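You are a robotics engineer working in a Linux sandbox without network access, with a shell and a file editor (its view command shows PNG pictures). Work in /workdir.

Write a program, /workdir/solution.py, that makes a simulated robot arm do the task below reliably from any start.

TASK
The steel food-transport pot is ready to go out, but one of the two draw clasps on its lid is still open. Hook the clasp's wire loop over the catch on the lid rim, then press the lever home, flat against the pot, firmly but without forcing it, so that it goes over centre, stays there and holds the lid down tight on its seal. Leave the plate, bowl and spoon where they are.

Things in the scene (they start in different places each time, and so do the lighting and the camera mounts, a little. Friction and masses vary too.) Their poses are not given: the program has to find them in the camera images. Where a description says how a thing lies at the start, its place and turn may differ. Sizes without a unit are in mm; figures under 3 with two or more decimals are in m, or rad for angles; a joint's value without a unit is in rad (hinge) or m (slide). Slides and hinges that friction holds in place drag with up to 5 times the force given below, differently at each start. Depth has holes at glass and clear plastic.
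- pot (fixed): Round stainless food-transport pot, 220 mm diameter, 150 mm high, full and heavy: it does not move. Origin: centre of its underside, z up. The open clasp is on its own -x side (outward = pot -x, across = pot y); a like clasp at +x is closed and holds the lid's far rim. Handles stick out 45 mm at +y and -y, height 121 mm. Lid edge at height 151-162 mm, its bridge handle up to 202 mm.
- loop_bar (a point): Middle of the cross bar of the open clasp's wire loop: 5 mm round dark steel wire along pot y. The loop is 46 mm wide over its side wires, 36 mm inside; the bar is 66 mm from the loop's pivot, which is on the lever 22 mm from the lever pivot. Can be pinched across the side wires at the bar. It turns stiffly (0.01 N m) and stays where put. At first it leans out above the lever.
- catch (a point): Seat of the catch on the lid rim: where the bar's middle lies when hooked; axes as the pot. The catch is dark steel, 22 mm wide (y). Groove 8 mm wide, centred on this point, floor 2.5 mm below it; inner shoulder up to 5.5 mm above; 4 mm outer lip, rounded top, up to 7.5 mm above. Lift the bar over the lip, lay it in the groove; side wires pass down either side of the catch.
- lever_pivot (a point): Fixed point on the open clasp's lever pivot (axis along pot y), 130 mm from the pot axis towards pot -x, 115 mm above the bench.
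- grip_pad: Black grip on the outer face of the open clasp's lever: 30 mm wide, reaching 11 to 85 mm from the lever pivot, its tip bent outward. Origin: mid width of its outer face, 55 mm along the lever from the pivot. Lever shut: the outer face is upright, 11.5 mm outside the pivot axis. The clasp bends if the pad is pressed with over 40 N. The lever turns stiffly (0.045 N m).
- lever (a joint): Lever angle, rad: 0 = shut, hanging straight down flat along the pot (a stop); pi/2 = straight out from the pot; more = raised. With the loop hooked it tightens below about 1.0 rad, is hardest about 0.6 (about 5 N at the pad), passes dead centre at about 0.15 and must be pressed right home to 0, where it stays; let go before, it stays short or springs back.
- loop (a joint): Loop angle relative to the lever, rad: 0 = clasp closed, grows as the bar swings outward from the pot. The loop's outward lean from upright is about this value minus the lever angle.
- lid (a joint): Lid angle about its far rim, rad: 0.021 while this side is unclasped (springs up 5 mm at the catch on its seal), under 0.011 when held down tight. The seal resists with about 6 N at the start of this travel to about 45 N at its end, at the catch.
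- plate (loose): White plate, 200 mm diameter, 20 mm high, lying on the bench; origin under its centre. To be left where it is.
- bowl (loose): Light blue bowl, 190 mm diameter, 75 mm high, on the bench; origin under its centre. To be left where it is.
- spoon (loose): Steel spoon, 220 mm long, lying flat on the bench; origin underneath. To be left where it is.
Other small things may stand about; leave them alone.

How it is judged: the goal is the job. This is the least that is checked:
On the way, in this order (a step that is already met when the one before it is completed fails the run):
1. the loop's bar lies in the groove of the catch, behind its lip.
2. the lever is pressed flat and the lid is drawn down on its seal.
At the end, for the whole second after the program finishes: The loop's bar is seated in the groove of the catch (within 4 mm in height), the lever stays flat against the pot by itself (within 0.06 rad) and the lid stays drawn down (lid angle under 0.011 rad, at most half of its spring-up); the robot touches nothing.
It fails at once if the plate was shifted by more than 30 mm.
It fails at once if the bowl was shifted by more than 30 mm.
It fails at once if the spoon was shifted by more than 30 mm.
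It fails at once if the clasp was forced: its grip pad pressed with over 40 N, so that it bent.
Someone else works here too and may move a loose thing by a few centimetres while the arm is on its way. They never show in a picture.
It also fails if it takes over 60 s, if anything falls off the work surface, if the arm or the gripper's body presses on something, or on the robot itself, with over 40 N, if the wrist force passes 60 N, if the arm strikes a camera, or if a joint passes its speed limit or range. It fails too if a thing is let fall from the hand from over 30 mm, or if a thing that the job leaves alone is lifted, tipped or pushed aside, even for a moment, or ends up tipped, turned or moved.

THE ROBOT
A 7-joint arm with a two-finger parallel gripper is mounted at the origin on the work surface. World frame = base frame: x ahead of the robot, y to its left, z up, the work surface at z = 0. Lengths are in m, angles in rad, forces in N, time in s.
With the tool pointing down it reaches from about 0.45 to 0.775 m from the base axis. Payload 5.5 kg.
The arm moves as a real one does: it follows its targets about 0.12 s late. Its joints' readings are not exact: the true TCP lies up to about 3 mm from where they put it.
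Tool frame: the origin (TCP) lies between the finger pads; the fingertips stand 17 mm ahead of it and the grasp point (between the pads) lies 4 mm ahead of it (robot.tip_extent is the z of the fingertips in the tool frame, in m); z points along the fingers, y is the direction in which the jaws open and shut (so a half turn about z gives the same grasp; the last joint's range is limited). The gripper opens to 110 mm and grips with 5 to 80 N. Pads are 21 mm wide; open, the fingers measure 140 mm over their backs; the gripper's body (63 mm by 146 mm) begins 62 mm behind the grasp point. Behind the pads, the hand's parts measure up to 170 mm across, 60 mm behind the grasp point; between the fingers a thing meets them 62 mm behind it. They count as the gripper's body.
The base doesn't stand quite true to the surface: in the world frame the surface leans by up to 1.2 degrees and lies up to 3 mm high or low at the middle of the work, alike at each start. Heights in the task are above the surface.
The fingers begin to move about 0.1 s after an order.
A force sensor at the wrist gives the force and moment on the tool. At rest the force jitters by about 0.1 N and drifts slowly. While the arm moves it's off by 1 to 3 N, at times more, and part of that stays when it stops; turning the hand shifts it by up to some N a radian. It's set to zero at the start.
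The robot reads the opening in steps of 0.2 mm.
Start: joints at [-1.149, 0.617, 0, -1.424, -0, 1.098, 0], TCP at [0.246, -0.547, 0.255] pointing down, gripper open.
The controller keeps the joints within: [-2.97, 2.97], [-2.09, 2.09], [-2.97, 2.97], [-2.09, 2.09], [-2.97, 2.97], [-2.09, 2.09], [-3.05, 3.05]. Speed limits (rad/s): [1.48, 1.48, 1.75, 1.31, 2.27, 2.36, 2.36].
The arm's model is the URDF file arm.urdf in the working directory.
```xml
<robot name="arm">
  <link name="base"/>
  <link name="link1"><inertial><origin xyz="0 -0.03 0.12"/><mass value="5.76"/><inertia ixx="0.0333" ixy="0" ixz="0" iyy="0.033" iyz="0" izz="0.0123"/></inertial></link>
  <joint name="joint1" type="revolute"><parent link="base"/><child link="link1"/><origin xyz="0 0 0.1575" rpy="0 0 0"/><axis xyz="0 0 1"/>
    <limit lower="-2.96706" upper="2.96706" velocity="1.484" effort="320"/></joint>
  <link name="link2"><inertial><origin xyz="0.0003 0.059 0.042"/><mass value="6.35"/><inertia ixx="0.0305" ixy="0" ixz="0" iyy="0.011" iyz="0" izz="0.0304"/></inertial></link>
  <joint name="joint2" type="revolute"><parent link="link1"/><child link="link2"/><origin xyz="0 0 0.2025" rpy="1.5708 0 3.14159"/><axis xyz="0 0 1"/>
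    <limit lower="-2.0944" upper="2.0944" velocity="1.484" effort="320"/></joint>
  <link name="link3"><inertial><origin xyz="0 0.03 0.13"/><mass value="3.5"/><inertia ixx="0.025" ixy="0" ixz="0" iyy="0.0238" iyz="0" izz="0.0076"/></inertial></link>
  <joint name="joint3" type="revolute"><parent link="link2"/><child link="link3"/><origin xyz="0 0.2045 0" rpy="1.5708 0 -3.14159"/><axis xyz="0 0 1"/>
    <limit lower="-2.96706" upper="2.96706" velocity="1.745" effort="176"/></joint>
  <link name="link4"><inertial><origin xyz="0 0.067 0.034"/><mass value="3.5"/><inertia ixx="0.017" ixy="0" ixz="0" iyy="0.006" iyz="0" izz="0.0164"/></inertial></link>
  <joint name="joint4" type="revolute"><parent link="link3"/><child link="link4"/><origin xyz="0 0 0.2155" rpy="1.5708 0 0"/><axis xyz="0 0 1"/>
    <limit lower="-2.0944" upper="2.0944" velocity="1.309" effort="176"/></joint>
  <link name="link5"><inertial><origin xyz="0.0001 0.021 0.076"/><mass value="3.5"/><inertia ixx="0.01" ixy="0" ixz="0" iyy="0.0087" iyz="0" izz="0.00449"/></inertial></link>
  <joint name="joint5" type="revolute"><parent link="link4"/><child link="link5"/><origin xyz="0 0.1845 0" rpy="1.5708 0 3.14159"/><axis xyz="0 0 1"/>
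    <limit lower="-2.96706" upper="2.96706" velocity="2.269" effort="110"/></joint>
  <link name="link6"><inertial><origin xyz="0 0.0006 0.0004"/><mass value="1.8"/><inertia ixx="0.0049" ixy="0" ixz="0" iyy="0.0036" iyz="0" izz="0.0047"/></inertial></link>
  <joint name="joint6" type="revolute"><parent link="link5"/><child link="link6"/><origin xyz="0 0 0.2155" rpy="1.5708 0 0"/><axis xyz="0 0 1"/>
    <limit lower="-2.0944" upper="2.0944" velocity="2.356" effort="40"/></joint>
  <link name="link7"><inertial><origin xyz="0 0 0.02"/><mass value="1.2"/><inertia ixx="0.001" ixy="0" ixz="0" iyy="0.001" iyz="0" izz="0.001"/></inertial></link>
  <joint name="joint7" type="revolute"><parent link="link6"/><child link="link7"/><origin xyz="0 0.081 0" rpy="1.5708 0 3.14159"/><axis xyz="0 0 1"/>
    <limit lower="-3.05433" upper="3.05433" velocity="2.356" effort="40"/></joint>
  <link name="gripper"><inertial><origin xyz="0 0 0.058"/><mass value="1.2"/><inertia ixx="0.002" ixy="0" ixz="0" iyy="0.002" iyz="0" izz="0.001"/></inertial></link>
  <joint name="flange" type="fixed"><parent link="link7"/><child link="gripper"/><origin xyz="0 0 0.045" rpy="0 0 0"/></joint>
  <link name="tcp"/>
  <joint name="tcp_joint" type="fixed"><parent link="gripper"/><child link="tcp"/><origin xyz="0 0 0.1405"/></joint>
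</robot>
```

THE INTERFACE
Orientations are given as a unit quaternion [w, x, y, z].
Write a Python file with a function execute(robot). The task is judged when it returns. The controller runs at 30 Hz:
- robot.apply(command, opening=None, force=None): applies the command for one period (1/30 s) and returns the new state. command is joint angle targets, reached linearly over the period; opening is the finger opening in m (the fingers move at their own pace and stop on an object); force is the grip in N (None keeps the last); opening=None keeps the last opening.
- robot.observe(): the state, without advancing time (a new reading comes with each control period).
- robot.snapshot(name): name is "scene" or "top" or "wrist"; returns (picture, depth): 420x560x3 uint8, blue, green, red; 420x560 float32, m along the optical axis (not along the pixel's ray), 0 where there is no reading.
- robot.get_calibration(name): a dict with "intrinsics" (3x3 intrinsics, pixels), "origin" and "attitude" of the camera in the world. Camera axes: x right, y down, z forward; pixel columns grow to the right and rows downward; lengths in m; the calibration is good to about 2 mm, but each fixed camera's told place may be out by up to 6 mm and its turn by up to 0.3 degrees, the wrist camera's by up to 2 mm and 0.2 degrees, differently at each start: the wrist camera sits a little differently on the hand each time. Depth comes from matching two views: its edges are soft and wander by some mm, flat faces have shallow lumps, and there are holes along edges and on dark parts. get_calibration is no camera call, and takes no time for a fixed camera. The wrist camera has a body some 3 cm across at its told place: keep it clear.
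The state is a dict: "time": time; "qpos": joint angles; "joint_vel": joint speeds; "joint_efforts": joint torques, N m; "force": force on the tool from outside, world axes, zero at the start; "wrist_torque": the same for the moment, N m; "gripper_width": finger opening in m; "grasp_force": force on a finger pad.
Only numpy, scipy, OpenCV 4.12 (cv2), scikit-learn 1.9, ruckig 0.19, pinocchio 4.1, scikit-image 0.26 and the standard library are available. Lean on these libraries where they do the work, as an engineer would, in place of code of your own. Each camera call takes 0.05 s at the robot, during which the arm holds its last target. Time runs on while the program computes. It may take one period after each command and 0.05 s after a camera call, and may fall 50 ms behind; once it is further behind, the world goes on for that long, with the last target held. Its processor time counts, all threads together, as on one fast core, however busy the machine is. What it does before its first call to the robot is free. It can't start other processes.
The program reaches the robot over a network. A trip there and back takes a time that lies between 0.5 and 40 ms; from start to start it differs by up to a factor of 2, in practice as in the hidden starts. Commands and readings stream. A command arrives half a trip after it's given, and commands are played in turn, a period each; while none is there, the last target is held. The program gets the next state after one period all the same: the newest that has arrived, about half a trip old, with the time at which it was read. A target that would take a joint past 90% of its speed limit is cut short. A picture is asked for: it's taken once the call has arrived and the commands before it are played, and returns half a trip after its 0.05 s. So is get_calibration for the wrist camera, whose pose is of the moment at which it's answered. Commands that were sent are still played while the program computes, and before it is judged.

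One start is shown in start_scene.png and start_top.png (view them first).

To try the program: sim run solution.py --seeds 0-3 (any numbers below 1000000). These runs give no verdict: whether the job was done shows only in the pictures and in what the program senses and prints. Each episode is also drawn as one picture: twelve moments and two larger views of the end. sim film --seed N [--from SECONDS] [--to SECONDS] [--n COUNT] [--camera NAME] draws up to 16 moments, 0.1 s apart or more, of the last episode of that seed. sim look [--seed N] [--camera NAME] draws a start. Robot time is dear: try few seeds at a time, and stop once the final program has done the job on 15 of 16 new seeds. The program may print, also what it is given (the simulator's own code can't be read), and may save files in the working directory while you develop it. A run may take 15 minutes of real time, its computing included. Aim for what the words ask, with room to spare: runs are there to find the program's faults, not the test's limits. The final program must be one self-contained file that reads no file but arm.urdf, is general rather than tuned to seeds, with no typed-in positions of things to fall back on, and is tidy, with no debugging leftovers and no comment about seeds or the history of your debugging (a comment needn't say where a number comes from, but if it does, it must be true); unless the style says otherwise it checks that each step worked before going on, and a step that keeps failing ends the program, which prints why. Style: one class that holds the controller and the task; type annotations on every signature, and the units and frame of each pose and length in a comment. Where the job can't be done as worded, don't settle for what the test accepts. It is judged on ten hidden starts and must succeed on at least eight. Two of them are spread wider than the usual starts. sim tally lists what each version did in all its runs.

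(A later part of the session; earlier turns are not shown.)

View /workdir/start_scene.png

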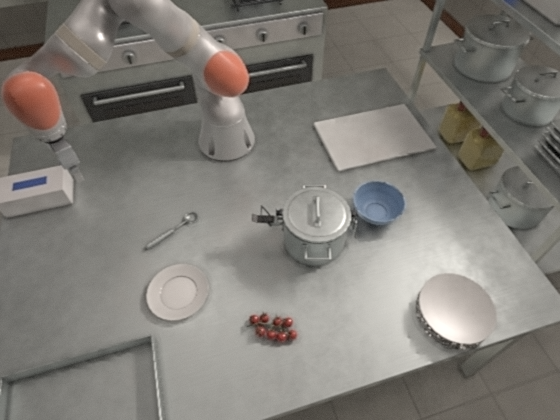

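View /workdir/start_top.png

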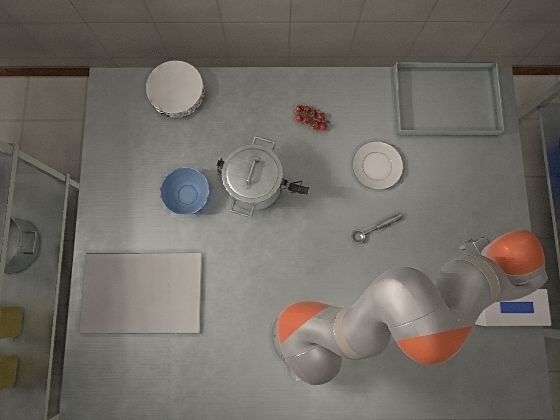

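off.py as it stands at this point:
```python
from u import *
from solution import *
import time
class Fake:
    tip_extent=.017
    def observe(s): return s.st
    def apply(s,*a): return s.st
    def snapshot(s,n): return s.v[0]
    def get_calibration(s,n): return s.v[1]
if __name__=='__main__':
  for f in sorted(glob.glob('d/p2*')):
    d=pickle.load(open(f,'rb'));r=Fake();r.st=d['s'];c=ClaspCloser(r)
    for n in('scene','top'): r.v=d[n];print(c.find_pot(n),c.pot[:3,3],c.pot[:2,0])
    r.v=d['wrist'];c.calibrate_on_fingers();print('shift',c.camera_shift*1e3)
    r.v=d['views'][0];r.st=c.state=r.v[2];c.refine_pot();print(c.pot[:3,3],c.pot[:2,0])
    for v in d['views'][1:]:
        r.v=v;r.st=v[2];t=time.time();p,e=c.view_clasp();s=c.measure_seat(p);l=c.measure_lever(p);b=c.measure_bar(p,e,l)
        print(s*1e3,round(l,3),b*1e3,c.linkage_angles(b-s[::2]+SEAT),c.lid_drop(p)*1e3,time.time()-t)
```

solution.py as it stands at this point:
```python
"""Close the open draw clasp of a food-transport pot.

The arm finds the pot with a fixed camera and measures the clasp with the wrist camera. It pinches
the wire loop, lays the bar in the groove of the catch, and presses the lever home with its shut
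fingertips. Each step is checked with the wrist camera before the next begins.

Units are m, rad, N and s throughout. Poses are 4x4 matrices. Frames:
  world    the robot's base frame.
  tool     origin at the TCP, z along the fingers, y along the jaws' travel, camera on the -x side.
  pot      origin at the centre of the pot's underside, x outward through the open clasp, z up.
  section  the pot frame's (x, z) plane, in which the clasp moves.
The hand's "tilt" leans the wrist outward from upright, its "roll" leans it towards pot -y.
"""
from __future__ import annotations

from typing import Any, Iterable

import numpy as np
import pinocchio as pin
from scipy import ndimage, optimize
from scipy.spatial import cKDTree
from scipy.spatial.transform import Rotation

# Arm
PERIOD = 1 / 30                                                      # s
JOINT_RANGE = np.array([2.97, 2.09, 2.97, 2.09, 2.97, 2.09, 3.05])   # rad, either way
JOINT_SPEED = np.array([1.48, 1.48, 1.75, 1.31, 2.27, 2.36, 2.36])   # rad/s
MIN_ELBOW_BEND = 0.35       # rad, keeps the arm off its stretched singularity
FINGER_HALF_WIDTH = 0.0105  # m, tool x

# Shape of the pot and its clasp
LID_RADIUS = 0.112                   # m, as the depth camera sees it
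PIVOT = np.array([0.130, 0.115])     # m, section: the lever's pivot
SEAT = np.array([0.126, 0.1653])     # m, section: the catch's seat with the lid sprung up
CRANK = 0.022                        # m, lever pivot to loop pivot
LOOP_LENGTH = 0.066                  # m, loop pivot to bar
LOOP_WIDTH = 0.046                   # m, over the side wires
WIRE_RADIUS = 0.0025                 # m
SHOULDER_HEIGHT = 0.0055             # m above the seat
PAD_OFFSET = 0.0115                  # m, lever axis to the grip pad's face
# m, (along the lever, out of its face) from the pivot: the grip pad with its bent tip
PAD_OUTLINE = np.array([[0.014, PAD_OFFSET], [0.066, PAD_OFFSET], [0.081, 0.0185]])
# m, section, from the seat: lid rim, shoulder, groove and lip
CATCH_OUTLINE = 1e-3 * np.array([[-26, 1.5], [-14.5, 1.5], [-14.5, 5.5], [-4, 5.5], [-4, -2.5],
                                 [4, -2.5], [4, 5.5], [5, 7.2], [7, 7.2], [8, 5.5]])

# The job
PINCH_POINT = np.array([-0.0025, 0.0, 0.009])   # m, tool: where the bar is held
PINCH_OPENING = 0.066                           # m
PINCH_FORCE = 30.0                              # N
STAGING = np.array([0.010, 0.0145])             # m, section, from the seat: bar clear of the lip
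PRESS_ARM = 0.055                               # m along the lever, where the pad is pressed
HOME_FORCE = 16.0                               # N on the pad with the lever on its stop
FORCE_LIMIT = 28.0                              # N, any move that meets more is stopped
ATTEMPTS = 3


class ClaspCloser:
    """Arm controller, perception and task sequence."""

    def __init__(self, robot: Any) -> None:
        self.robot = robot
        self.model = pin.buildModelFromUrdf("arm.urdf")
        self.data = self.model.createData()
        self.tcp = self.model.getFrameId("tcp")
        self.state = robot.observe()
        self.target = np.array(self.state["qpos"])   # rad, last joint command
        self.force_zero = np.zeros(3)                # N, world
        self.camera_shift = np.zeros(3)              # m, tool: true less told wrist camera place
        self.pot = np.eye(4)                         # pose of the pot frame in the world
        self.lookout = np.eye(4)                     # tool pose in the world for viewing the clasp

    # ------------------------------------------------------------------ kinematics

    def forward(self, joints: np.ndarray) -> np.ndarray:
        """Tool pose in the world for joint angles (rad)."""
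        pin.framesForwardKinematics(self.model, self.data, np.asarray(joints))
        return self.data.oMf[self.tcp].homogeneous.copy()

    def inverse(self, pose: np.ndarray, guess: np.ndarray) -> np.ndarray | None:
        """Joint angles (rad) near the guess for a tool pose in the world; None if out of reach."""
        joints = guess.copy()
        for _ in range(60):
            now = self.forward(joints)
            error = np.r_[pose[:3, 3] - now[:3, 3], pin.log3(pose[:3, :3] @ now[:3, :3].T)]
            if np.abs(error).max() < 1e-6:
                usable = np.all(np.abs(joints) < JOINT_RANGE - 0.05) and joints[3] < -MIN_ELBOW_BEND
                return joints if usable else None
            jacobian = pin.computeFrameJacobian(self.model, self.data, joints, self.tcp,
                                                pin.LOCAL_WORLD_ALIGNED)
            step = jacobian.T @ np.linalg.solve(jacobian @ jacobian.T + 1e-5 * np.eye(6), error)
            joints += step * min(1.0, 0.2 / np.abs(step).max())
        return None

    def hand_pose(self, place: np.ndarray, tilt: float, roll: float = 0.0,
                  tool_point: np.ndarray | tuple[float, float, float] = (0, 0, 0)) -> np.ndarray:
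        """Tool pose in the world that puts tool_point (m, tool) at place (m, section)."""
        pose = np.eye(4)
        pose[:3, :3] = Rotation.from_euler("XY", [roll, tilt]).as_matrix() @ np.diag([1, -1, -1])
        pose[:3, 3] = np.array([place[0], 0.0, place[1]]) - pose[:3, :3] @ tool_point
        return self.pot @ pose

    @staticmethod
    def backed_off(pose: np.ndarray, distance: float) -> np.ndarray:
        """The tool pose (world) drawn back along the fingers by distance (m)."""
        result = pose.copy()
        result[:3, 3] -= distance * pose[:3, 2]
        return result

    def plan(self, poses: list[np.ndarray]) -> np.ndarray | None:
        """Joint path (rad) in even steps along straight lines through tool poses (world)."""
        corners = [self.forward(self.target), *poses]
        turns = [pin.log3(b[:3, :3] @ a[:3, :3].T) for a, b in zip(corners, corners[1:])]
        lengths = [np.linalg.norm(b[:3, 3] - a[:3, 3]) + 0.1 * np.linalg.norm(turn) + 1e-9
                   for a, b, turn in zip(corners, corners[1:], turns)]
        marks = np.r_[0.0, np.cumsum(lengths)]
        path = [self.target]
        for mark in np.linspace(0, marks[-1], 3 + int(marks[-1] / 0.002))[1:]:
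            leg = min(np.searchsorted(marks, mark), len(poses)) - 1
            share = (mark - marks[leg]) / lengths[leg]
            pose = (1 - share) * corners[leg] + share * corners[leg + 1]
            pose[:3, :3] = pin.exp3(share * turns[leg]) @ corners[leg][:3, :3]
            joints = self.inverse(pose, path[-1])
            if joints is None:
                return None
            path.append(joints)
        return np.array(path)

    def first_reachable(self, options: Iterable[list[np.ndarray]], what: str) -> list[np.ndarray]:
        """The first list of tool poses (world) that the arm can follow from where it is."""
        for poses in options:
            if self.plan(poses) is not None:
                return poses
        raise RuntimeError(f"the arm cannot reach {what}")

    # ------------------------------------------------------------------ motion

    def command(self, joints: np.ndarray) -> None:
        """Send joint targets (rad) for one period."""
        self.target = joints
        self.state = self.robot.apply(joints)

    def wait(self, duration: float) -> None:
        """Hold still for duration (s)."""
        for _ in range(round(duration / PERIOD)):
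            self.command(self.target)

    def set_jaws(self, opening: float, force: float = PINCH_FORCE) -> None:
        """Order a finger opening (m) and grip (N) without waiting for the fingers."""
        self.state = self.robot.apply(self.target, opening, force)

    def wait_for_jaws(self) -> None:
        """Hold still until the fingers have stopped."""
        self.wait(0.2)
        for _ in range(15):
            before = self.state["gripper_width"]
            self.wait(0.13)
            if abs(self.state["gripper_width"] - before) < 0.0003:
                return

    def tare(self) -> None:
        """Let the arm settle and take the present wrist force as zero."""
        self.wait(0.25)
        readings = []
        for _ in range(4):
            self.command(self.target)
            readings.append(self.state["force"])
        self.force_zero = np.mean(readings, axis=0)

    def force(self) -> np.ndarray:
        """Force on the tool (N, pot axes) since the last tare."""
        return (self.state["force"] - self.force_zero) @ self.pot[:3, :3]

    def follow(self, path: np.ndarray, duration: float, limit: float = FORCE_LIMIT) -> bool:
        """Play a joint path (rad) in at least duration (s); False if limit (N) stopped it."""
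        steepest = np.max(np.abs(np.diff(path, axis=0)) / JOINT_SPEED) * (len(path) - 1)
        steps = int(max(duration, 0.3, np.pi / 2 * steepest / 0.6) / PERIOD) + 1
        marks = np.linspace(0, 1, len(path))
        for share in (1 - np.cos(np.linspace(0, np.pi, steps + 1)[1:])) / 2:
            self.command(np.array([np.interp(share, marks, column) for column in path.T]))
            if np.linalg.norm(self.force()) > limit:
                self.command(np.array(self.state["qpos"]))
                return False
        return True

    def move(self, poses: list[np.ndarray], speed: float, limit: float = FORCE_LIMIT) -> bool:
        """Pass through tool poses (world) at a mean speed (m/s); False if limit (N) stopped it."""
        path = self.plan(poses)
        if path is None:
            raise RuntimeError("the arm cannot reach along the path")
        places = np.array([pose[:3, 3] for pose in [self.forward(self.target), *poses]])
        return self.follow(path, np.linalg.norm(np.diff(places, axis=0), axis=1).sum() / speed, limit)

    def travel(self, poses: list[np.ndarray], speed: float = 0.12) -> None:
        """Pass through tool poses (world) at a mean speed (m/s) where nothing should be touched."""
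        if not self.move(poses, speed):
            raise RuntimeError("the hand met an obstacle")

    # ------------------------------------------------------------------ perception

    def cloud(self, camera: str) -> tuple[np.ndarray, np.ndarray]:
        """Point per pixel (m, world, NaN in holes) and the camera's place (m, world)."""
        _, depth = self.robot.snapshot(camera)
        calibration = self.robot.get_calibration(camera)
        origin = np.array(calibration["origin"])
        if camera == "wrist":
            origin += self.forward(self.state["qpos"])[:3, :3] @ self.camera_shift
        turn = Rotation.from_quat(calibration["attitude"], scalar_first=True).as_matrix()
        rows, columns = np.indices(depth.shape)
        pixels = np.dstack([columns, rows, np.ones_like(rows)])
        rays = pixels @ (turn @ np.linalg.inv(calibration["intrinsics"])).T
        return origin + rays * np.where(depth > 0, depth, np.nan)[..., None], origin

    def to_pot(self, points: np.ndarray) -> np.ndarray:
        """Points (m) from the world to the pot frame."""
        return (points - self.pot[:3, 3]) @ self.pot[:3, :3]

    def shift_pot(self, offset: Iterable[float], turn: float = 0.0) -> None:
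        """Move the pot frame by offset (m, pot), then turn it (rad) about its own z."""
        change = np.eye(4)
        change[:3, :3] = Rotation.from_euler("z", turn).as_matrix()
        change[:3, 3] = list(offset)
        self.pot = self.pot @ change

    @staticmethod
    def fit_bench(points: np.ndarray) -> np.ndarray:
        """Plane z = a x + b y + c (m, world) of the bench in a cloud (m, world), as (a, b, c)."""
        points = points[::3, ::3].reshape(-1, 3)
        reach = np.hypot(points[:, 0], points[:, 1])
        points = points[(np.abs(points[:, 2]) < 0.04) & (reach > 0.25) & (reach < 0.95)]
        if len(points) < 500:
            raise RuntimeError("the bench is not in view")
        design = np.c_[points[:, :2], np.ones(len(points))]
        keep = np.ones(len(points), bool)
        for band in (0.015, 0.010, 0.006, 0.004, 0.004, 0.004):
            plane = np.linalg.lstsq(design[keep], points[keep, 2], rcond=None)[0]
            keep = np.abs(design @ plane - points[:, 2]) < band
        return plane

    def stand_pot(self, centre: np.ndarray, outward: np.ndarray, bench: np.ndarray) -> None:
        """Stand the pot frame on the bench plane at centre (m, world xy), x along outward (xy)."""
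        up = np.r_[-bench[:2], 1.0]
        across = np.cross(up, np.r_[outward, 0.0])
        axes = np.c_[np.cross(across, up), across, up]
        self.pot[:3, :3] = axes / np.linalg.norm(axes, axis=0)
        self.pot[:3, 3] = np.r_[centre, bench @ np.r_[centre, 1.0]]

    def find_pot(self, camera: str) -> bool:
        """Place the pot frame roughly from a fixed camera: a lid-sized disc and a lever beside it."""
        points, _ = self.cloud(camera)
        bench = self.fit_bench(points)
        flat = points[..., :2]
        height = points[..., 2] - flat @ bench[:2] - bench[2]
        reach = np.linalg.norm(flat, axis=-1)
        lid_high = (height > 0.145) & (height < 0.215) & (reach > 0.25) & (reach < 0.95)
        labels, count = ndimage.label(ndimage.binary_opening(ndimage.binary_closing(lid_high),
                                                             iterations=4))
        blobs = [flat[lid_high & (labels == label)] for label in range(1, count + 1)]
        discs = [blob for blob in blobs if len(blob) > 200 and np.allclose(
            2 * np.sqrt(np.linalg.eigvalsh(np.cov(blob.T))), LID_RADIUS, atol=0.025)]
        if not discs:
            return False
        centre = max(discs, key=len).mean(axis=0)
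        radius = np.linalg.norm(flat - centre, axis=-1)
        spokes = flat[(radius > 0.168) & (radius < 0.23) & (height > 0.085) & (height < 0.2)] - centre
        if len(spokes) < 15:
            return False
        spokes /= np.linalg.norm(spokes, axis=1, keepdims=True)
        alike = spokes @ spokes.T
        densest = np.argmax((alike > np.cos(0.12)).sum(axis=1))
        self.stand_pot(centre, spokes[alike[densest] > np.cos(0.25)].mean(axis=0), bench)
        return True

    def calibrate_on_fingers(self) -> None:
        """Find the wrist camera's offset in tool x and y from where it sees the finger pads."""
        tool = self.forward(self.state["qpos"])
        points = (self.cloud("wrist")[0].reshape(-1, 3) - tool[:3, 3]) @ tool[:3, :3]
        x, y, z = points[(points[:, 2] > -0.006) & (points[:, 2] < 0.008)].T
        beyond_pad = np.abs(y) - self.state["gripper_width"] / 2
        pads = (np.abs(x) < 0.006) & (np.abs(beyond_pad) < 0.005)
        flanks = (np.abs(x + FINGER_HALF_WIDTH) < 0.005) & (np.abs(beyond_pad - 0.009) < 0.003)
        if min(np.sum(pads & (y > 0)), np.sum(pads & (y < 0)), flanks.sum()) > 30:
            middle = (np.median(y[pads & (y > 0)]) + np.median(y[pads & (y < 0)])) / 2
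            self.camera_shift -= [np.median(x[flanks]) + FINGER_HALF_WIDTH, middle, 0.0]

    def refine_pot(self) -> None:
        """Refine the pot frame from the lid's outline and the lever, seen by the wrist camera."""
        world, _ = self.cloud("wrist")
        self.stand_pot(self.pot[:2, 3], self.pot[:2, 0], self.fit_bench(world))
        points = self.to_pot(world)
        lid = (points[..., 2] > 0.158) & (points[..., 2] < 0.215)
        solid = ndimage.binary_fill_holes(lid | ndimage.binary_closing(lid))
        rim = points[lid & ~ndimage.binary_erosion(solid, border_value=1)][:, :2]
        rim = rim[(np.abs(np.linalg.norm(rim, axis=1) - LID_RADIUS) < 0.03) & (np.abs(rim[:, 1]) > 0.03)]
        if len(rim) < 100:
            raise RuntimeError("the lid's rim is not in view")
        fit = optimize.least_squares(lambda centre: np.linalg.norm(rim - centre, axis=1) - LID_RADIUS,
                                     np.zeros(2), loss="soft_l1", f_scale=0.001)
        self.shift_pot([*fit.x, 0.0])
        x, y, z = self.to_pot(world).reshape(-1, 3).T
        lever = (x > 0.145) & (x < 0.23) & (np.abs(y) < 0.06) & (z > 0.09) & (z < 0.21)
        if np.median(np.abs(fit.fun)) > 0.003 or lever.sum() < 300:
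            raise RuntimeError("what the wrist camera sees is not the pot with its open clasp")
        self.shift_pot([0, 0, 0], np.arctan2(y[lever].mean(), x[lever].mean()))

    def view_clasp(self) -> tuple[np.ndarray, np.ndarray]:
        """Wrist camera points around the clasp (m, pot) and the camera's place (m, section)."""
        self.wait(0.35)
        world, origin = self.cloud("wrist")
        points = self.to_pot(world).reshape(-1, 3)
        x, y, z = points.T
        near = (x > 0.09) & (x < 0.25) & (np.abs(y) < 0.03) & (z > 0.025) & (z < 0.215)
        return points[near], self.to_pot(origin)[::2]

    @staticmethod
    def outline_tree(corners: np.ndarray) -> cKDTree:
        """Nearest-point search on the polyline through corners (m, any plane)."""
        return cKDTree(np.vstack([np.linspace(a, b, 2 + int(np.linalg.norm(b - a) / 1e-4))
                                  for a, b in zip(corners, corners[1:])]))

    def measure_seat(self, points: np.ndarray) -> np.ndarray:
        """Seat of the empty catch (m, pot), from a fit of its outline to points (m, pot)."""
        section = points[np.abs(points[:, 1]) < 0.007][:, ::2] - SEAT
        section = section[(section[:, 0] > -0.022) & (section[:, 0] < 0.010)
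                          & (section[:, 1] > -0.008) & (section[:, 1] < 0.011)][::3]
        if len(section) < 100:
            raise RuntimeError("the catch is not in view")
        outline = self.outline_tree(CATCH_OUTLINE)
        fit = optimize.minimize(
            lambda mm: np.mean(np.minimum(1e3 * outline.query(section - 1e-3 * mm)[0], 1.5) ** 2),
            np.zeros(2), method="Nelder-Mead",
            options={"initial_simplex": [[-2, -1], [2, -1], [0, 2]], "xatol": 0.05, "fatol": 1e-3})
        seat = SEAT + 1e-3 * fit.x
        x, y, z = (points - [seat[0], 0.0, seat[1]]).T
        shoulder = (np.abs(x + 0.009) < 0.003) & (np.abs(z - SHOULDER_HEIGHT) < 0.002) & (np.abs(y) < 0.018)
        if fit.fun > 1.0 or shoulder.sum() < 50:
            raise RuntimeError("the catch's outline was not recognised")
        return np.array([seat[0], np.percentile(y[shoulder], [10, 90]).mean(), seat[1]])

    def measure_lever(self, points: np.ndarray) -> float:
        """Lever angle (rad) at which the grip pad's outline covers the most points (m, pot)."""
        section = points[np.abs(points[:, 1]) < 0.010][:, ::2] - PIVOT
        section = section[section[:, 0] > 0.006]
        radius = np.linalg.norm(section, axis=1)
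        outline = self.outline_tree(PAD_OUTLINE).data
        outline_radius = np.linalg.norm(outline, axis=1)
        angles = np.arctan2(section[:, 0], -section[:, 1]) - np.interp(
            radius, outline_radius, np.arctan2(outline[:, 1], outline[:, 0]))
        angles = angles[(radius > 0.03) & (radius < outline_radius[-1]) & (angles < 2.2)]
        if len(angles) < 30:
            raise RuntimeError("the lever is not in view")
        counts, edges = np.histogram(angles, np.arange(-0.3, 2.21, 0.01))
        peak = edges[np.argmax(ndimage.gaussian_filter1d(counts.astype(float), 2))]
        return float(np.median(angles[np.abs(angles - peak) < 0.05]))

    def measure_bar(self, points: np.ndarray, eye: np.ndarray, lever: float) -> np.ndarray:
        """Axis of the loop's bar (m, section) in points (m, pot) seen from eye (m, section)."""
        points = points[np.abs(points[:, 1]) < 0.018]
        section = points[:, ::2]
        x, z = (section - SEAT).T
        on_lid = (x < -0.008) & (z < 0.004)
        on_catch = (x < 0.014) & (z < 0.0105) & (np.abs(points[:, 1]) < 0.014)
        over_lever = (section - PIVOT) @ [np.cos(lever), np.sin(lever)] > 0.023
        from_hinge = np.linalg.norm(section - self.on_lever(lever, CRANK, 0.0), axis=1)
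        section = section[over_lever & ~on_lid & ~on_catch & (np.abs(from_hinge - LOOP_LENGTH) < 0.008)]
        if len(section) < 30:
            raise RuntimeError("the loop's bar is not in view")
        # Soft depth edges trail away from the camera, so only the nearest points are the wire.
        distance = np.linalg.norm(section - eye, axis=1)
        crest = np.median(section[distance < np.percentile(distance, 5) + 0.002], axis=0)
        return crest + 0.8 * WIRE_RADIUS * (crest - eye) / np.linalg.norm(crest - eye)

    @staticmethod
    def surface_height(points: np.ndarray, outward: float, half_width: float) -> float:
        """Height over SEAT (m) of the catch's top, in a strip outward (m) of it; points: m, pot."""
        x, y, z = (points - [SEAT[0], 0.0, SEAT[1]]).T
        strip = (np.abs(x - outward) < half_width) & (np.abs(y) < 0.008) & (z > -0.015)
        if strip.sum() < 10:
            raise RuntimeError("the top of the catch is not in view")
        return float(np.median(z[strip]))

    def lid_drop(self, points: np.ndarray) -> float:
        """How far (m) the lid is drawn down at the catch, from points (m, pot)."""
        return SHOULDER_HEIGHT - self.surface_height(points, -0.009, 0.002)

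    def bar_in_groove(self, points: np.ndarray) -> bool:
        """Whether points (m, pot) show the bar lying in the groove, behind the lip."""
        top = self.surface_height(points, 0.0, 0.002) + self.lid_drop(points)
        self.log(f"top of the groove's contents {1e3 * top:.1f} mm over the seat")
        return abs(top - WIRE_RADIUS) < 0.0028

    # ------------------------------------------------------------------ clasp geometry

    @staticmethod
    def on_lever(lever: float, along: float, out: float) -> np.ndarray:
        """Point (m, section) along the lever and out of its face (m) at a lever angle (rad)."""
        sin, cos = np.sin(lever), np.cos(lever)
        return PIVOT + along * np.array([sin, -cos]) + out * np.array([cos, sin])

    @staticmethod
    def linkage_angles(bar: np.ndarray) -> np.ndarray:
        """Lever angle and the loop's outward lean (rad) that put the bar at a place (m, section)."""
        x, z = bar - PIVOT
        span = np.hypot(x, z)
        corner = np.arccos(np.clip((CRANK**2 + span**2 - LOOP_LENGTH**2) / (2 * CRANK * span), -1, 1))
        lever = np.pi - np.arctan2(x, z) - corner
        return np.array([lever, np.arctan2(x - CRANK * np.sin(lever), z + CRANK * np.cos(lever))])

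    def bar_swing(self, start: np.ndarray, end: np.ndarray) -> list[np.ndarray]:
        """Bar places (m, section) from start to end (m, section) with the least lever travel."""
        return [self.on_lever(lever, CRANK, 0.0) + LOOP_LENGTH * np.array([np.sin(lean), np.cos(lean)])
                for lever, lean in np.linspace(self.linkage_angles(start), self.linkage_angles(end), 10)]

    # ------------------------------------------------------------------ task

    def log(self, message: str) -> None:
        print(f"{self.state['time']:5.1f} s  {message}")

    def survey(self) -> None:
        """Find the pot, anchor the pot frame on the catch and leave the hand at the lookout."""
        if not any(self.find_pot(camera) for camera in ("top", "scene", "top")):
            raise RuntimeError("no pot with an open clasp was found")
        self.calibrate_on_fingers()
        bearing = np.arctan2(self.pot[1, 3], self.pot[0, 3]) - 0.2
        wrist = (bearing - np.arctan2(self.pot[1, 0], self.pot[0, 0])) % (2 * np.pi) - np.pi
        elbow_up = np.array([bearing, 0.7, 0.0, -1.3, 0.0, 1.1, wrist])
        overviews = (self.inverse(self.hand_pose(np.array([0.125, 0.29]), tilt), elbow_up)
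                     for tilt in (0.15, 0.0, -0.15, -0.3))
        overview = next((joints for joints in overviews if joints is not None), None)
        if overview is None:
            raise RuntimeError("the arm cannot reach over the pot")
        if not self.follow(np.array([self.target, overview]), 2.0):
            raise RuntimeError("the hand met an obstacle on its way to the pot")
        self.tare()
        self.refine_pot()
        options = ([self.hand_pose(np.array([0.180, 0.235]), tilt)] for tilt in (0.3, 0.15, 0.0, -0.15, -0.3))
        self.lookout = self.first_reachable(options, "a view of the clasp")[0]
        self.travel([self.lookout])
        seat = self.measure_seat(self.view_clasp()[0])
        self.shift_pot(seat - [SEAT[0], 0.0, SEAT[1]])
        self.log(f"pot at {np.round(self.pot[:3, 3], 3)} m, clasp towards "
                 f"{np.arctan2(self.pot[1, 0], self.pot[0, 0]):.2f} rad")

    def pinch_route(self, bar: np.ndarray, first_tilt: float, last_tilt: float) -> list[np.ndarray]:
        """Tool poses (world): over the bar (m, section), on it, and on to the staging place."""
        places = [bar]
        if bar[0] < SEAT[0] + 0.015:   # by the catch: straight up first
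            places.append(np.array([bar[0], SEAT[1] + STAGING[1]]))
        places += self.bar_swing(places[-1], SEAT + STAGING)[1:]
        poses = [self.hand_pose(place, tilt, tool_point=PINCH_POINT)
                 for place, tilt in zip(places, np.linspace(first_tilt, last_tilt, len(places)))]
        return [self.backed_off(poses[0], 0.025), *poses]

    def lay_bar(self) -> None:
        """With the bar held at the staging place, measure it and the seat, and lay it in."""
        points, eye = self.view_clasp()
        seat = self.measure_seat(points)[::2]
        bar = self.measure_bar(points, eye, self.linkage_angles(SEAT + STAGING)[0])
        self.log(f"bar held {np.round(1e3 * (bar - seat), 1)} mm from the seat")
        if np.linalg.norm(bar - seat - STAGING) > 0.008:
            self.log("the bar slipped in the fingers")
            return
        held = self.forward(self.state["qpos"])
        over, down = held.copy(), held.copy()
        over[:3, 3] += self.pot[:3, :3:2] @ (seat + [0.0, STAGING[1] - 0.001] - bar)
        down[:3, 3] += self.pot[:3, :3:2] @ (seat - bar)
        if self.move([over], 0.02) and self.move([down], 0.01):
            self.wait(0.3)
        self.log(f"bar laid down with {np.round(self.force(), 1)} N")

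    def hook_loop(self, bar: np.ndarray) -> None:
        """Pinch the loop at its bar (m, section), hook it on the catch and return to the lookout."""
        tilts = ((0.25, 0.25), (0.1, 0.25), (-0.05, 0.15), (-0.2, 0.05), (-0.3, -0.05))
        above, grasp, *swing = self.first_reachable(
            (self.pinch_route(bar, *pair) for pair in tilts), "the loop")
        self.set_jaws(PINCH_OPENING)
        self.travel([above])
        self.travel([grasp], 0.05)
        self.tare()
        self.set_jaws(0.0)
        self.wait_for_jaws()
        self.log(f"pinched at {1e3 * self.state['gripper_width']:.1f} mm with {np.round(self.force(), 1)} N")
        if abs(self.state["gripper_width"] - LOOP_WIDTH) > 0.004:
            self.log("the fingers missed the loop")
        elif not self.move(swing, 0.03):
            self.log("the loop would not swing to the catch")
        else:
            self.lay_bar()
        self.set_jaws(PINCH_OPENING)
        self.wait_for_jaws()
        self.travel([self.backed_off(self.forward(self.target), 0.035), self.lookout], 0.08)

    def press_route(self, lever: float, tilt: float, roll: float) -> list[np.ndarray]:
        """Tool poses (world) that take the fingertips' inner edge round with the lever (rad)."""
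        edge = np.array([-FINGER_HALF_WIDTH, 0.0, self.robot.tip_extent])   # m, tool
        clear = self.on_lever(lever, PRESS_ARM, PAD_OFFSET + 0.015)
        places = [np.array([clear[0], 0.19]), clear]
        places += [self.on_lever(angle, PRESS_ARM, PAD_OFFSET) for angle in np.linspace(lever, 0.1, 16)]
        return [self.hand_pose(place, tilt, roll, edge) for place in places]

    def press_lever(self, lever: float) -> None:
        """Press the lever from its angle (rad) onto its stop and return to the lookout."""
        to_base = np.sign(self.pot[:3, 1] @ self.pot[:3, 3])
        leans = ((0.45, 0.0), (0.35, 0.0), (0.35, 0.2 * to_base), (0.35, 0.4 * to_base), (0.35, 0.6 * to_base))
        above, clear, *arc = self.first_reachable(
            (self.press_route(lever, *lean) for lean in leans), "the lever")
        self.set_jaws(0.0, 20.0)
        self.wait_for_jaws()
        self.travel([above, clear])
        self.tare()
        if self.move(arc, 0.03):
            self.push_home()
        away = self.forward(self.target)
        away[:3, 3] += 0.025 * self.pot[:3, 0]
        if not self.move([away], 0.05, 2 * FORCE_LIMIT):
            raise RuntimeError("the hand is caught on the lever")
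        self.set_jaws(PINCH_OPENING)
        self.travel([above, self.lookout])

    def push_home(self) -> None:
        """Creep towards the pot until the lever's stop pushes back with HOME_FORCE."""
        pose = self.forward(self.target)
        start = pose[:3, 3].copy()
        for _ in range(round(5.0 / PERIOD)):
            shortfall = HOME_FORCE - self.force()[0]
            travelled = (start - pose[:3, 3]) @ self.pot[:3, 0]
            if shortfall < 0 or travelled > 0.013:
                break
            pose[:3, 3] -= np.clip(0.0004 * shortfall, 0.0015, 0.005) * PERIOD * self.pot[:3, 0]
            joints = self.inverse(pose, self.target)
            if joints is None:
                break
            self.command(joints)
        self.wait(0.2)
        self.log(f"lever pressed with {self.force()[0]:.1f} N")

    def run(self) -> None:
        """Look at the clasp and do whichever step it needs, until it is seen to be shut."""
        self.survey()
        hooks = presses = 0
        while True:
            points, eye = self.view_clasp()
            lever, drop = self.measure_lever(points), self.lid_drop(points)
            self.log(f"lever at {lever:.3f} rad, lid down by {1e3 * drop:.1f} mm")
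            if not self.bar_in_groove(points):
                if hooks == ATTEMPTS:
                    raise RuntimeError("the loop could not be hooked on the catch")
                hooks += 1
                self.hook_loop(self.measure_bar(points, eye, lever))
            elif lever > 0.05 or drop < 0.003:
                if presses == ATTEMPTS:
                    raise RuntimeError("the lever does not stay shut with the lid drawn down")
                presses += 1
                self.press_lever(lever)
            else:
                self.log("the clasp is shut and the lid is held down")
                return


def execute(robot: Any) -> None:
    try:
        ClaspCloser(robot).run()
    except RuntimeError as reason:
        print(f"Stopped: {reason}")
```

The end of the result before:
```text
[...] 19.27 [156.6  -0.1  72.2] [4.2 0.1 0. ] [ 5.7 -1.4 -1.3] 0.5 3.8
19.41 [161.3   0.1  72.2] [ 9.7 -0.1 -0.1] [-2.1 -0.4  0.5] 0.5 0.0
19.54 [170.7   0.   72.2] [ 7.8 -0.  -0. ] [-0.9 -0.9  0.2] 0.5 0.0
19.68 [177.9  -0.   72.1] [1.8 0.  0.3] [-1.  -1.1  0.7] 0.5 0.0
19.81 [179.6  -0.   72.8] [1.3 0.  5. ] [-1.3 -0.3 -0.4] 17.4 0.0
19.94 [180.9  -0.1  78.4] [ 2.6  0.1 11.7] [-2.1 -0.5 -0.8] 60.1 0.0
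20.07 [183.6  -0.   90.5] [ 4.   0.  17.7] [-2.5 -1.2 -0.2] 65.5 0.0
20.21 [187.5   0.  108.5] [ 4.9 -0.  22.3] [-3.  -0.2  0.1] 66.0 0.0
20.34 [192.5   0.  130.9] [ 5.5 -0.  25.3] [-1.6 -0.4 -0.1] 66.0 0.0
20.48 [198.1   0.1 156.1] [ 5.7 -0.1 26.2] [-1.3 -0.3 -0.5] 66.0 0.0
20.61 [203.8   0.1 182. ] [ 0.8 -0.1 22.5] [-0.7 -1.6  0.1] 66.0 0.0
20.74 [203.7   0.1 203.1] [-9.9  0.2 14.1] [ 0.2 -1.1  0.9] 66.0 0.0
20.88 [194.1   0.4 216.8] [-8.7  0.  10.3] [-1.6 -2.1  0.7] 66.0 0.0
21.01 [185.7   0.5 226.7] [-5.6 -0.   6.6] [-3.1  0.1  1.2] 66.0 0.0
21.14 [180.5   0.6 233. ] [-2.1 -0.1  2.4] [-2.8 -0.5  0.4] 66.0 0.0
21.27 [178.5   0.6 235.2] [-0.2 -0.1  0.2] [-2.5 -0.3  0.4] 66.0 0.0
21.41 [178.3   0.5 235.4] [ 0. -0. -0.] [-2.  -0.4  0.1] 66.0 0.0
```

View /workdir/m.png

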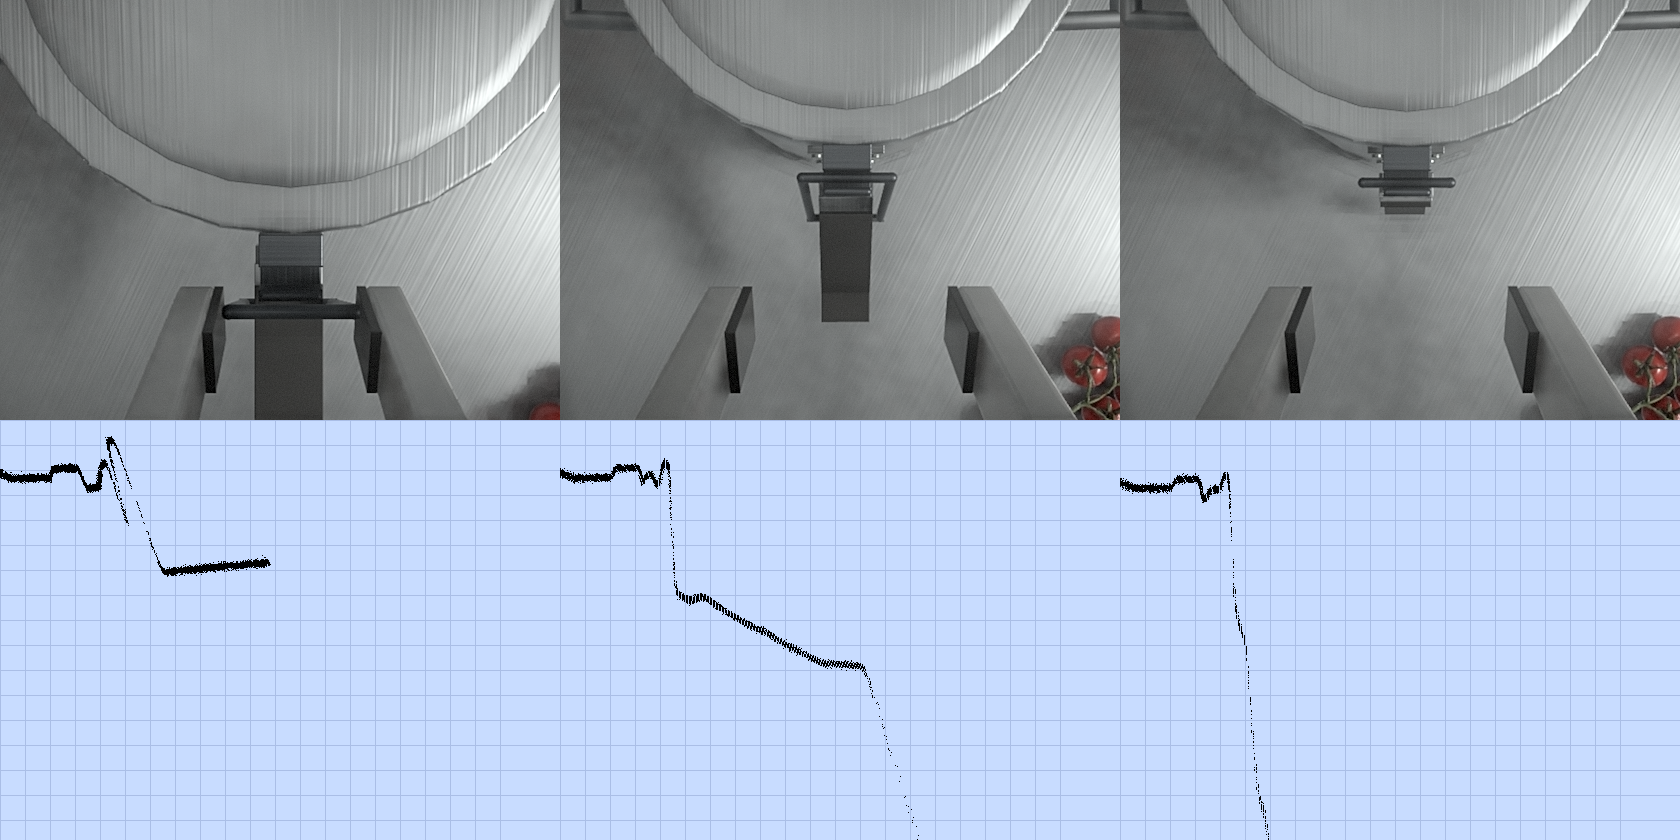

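```bash
cd /workdir; cat > ed.py <<'E'
s=open('solution.py').read()
def rep(a,b,new):
    global s
    i=s.index(a);j=s.index(b,i);s=s[:i]+new+s[j:]
rep('    def measure_bar(','    # ------------------------------------------------------------------ clasp geometry','''    @staticmethod
    def wire_axis(section: np.ndarray, eye: np.ndarray) -> np.ndarray:
        """Axis (m, section) of a wire along pot y, from its points seen from eye (m, section)."""
        # Soft depth edges trail away from the camera, so only the nearest points are the wire.
        distance = np.linalg.norm(section - eye, axis=1)
        crest = np.median(section[distance < np.percentile(distance, 5) + 0.002], axis=0)
        return crest + 0.8 * WIRE_RADIUS * (crest - eye) / np.linalg.norm(crest - eye)

    def measure_bar(self, points: np.ndarray, eye: np.ndarray, lever: float) -> np.ndarray:
        """Axis of the loop's bar (m, section) in points (m, pot) seen from eye (m, section)."""
        points = points[np.abs(points[:, 1]) < 0.018]
        section = points[:, ::2]
        x, z = (section - SEAT).T
        on_lid = (x < -0.008) & (z < 0.004)
        on_catch = (x < 0.014) & (z < 0.0105) & (np.abs(points[:, 1]) < 0.014)
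        over_lever = (section - PIVOT) @ [np.cos(lever), np.sin(lever)] > 0.023
        from_hinge = np.linalg.norm(section - self.on_lever(lever, CRANK, 0.0), axis=1)
        section = section[over_lever & ~on_lid & ~on_catch & (np.abs(from_hinge - LOOP_LENGTH) < 0.008)]
        if len(section) < 30:
            raise RuntimeError("the loop's bar is not in view")
        return self.wire_axis(section, eye)

    @staticmethod
    def lid_drop(points: np.ndarray) -> float:
        """How far (m) the lid is drawn down, from the catch's shoulder in points (m, pot)."""
        x, y, z = (points - [SEAT[0], 0.0, SEAT[1]]).T
        shoulder = (np.abs(x + 0.009) < 0.002) & (np.abs(y) < 0.008) & (z > -0.015)
        if shoulder.sum() < 10:
            raise RuntimeError("the catch is not in view")
        return SHOULDER_HEIGHT - float(np.median(z[shoulder]))

    def bar_in_groove(self, points: np.ndarray, eye: np.ndarray) -> bool:
        """Whether the bar's ends, in points (m, pot) seen from eye (m, section), flank the seat."""
        seat = SEAT - [0.0, self.lid_drop(points)]
        x, y, z = (points - [seat[0], 0.0, seat[1]]).T
        ends = (np.abs(x - 0.001) < 0.010) & (np.abs(np.abs(y) - 0.0175) < 0.0035) & (z > -0.008)
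        if ends.sum() < 30:
            return False
        offset = self.wire_axis(points[ends][:, ::2], eye) - seat
        self.log(f"bar lies {np.round(1e3 * offset, 1)} mm from the seat")
        return bool(abs(offset[0]) < 0.004 and abs(offset[1]) < 0.0035)

''')
rep('    def press_lever(','    def push_home','''    def press_lever(self, lever: float) -> float:
        """Press the lever home from its angle (rad); return its angle (rad) once it is let go."""
        to_base = np.sign(self.pot[:3, 1] @ self.pot[:3, 3])
        leans = ((0.45, 0.0), (0.35, 0.0), (0.35, 0.2), (0.35, 0.4), (0.35, 0.6))
        above, clear, *arc = self.first_reachable(
            (self.press_route(max(lever, 1.0), tilt, roll * to_base) for tilt, roll in leans), "the lever")
        self.set_jaws(0.0, 20.0)
        self.wait_for_jaws()
        self.travel([above, clear])
        self.tare()
        if self.move(arc, 0.03):
            self.push_home()
        away = self.forward(self.target)
        away[:3, 3] += 0.02 * self.pot[:3, 0]
        if not self.move([away, clear], 0.06, 2 * FORCE_LIMIT):
            raise RuntimeError("the hand is caught on the lever")
        # From here, unlike from the lookout, the camera sees the face of a shut lever.
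        self.set_jaws(FULL_OPENING)
        self.wait_for_jaws()
        lever = self.measure_lever(self.view_clasp()[0])
        self.travel([above, self.lookout])
        return lever

''')
rep('    def run(','def execute','''    def ensure_hooked(self) -> float:
        """Hook the loop until the bar is seen in the groove; return the lever angle (rad)."""
        for attempt in range(ATTEMPTS + 1):
            points, eye = self.view_clasp()
            lever = self.measure_lever(points)
            if self.bar_in_groove(points, eye):
                self.log(f"the loop is hooked, lever at {lever:.2f} rad")
                return lever
            if attempt < ATTEMPTS:
                self.hook_loop(self.measure_bar(points, eye, lever))
        raise RuntimeError("the loop could not be hooked on the catch")

    def run(self) -> None:
        """Hook the loop and press the lever until the clasp is seen to be shut."""
        self.survey()
        for _ in range(ATTEMPTS):
            lever = self.press_lever(self.ensure_hooked())
            points, eye = self.view_clasp()
            drop = self.lid_drop(points)
            self.log(f"lever at {lever:.3f} rad, lid down by {1e3 * drop:.1f} mm")
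            if lever < SHUT_ANGLE and drop > TIGHT_DROP and self.bar_in_groove(points, eye):
                self.log("the clasp is shut and the lid is held down")
                return
        raise RuntimeError("the lever does not stay shut with the lid drawn down")


''')
s=s.replace("ATTEMPTS = 3","""SHUT_ANGLE = 0.05                               # rad, most that a shut lever may read
TIGHT_DROP = 0.003                              # m, least that a tight lid is drawn down
ATTEMPTS = 3""").replace("FINGER_HALF_WIDTH = 0.0105  # m, tool x\n","FINGER_HALF_WIDTH = 0.0105  # m, tool x\nFULL_OPENING = 0.110        # m\n").replace("travelled > 0.013","travelled > 0.015")
open('solution.py','w').write(s)
E
python ed.py; cat > reach.py <<'E'
from off import *
import io,contextlib
def trial(x,y,ph):
    r=Fake();r.st=dict(qpos=np.array([-1.149,.617,0,-1.424,0,1.098,0]),force=np.zeros(3),gripper_width=.046,time=0)
    zs=[]
    def ap(q,*a):
        r.st=dict(r.st,qpos=q,time=r.st['time']+1/30);zs.append(q);return r.st
    r.apply=ap
    c=ClaspCloser(r);c.stand_pot(np.array([x,y]),np.array([np.cos(ph),np.sin(ph)]),np.zeros(3))
    c.find_pot=lambda n:True;c.calibrate_on_fingers=c.refine_pot=lambda:None;c.view_clasp=lambda:(0,0)
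    c.measure_seat=lambda p:np.array([SEAT[0],0,SEAT[1]]);c.measure_bar=lambda *a:SEAT+STAGING;c.measure_lever=lambda p:0
    c.log=lambda m:0;fr=c.first_reachable;ch=[]
    def f(o,w):
        o=list(o);p=fr(o,w);ch.append([i for i,k in enumerate(o) if k is p][0]);return p
    c.first_reachable=f
    try:
        c.survey();zmin=min(fk(q)[2,3] for q in zs[:55]);c.hook_loop(np.array([.19,.174]));c.press_lever(1.1);return ''.join(map(str,ch))+('' if zmin>.245 else f'z{zmin:.2f}')
    except RuntimeError as e: return ''.join(map(str,ch))+'!'+str(e)[-5:]
for x in (.42,.5,.6,.66,.70,.74):
  for y in (-.05,.1,.28): print(x,y,*[f'{trial(x,y,np.radians(p)):>10}' for p in (-140,-125,-110,-90,-75,-65,-55,-45)])
E
python reach.py
python - <<'E'
from off import *
d=pickle.load(open('d/r_13316764.pkl','rb'));r=Fake();r.st=d['tr'][0][1];c=ClaspCloser(r);c.pot=d['pot']
for n,v,cal,s,_,sh in d['snaps'][-4:]:
    r.v=(v,cal);r.st=s;c.camera_shift=sh;print(c.bar_in_groove(*c.view_clasp()))
E
```

```text
0.42 -0.05     !clasp     !clasp        000        000        000        000        000        000
0.42 0.1     !clasp     !clasp     !clasp        000        000        000        000        000
0.42 0.28     !clasp    4! loop    4! loop   01!lever        000        000        000        000
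0.5 -0.05   34!lever        000        000        000        000        000        000        000
0.5 0.1    4! loop   34!lever        000        000        000        000        000        000
0.5 0.28   33!lever   23!lever   01!lever        000        000        000        000        000
0.6 -0.05        000        000        000        000        000        001        002   11!lever
0.6 0.1   11!lever        000        000        000        000        000        000        002
0.6 0.28   01!lever        001        000        000        000        000        000        002
0.66 -0.05        000        000        000        000        002        113        224   33!lever
0.66 0.1        001        000        000        000        000        002        113        224
0.66 0.28        001        000        000        000        000        000        112        333
0.7 -0.05        000        000        000        000        223        334   44!lever   44!lever
0.7 0.1        000        000        000        000        001        222        334   44!lever
0.7 0.28        000        000        000        000        000        212        443     !clasp
0.74 -0.05        000        000        000        112        444    4! loop     !clasp     !clasp
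0.74 0.1        000        000        000        000        222        443     !clasp     !clasp
0.74 0.28        000        000        000        000     !e pot     !e pot     !e pot     !e pot
False
  8.2 s  bar lies [ 8.6 14.5] mm from the seat
False
 12.2 s  bar lies [0.5 0.5] mm from the seat
True
 21.5 s  bar lies [ 2.4 -0.6] mm from the seat
True
```

```bash
cd /workdir; python - <<'E'
s=open('solution.py').read()
a=s.index("        to_base = np.sign");b=s.index("        self.set_jaws(0.0, 20.0)")
s=s[:a]+'''        leans = [(0.45, 0.0)] + [(0.35, roll) for roll in (0.0, 0.2, -0.2, 0.4, -0.4, 0.6, -0.6)]
        above, clear, *arc = self.first_reachable(
            (self.press_route(max(lever, 1.0), *lean) for lean in leans), "the lever")
'''+s[b:]
a=s.index("        options = ([self.hand_pose(np.array([0.180");b=s.index("        self.lookout = self.first")
s=s[:a]+'''        options = ([self.hand_pose(np.array([0.180, 0.235]), tilt)]
                   for tilt in (0.3, 0.15, 0.0, -0.15, -0.3))
'''+s[b:]
s=s.replace("JOINT_RANGE - 0.05","JOINT_RANGE - 0.03")
open('solution.py','w').write(s)
E
sed -i 's/for x in (.42,.5,.6,.66,.70,.74)/for x in (.46,.5,.54,.66,.70)/; s/(-.05,.1,.28)/(-.02,.1,.24)/; s/(-140,-125,-110,-90,-75,-65,-55,-45)/(-130,-120,-110,-90,-75,-65,-55)/' reach.py; python reach.py; cat solution.py dbg_tail.py > dbg.py; sim run dbg.py --seeds 15,23,26
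```

```text
0.46 -0.02    4! loop   03! path        000        000        000        000        000
0.46 0.1     !clasp    4! loop        143        000        000        000        000
0.46 0.24    4! loop        347        235        000        000        000        000
0.5 -0.02        123        000        000        000        000        000        000
0.5 0.1        345        123        000        000        000        000        000
0.5 0.24        337        225        013        000        000        000        000
0.54 -0.02        000        000        000        000        000        000        000
0.54 0.1        125        003        000        000        000        000        000
0.54 0.24        125        013        000        000        000        000        000
0.66 -0.02        000        000        000        000        001        112        226
0.66 0.1        000        000        000        000        000        002        114
0.66 0.24        000        000        000        000        000        000        112
0.7 -0.02        000        000        000        000        112        326   33!lever
0.7 0.1        000        000        000        000        001        222        336
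0.7 0.24        000        000        000        000        000        112        334
seed 15: ran (23.7 s, 0.05 s of it while the program computed)
  peaks (forces smoothed over 0.04 s; joint_speed as a share of its limit): {'wrist_N': 21.39, 'joint_speed': 0.59}
  printed:
      3.8 s  pot at [0.533 0.2   0.001] m, clasp towards -1.87 rad
      6.0 s  pinched at 45.0 mm with [-0.2  2.2 -0.1] N
      7.6 s  bar held [ 8.3 14.8] mm from the seat
      9.8 s  bar laid down with [-0.6 -0.3 11.2] N
     11.6 s  bar lies [ 0.3 -0.1] mm from the seat
     11.6 s  the loop is hooked, lever at 1.02 rad
     18.3 s  lever pressed with 18.9 N
     22.3 s  lever at -0.028 rad, lid down by 4.5 mm
     22.3 s  bar lies [ 2.4 -0.9] mm from the seat
     22.3 s  the clasp is shut and the lid is held down
    d/r_13433502.pkl [ 1.04639994 -2.69465276  0.        ]
seed 23: ran (24.27 s)
  peaks (forces smoothed over 0.04 s; joint_speed as a share of its limit): {'wrist_N': 18.7, 'joint_speed': 0.5}
  printed:
      3.6 s  pot at [0.647 0.098 0.002] m, clasp towards -1.81 rad
      5.8 s  pinched at 45.0 mm with [ 0.5 -2.3  1.6] N
      7.7 s  bar held [ 9.1 15.2] mm from the seat
      9.9 s  bar laid down with [-2.2 -2.6 10.8] N
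     11.8 s  bar lies [-0.7  0.2] mm from the seat
     11.8 s  the loop is hooked, lever at 1.05 rad
     18.9 s  lever pressed with 17.8 N
     22.9 s  lever at -0.017 rad, lid down by 4.5 mm
     22.9 s  bar lies [ 1.4 -1.1] mm from the seat
     22.9 s  the clasp is shut and the lid is held down
    d/r_13433200.pkl [ 0.78211973 -0.66337903  0.        ]
seed 26: ran (25.0 s)
  peaks (forces smoothed over 0.04 s; joint_speed as a share of its limit): {'wrist_N': 17.27, 'joint_speed': 0.59}
  printed:
      4.0 s  pot at [ 0.657  0.027 -0.001] m, clasp towards -1.31 rad
      6.1 s  pinched at 45.0 mm with [ 0.2  0.2 -0.2] N
      7.7 s  bar held [ 8.5 15.5] mm from the seat
      9.9 s  bar laid down with [-1.8 -0.9 10. ] N
     11.8 s  bar lies [-0.   0.1] mm from the seat
     11.8 s  the loop is hooked, lever at 1.04 rad
     19.1 s  lever pressed with 17.1 N
     23.6 s  lever at -0.015 rad, lid down by 4.5 mm
     23.6 s  bar lies [ 1.7 -0.9] mm from the seat
     23.6 s  the clasp is shut and the lid is held down
    d/r_13433666.pkl [-0.95704381 -1.35946973  0.        ]
seed 15 drawn, picture: /workdir/pics/film_11_15.png
seed 23 drawn, picture: /workdir/pics/film_11_23.png
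seed 26 drawn, picture: /workdir/pics/film_11_26.png
3 run
```

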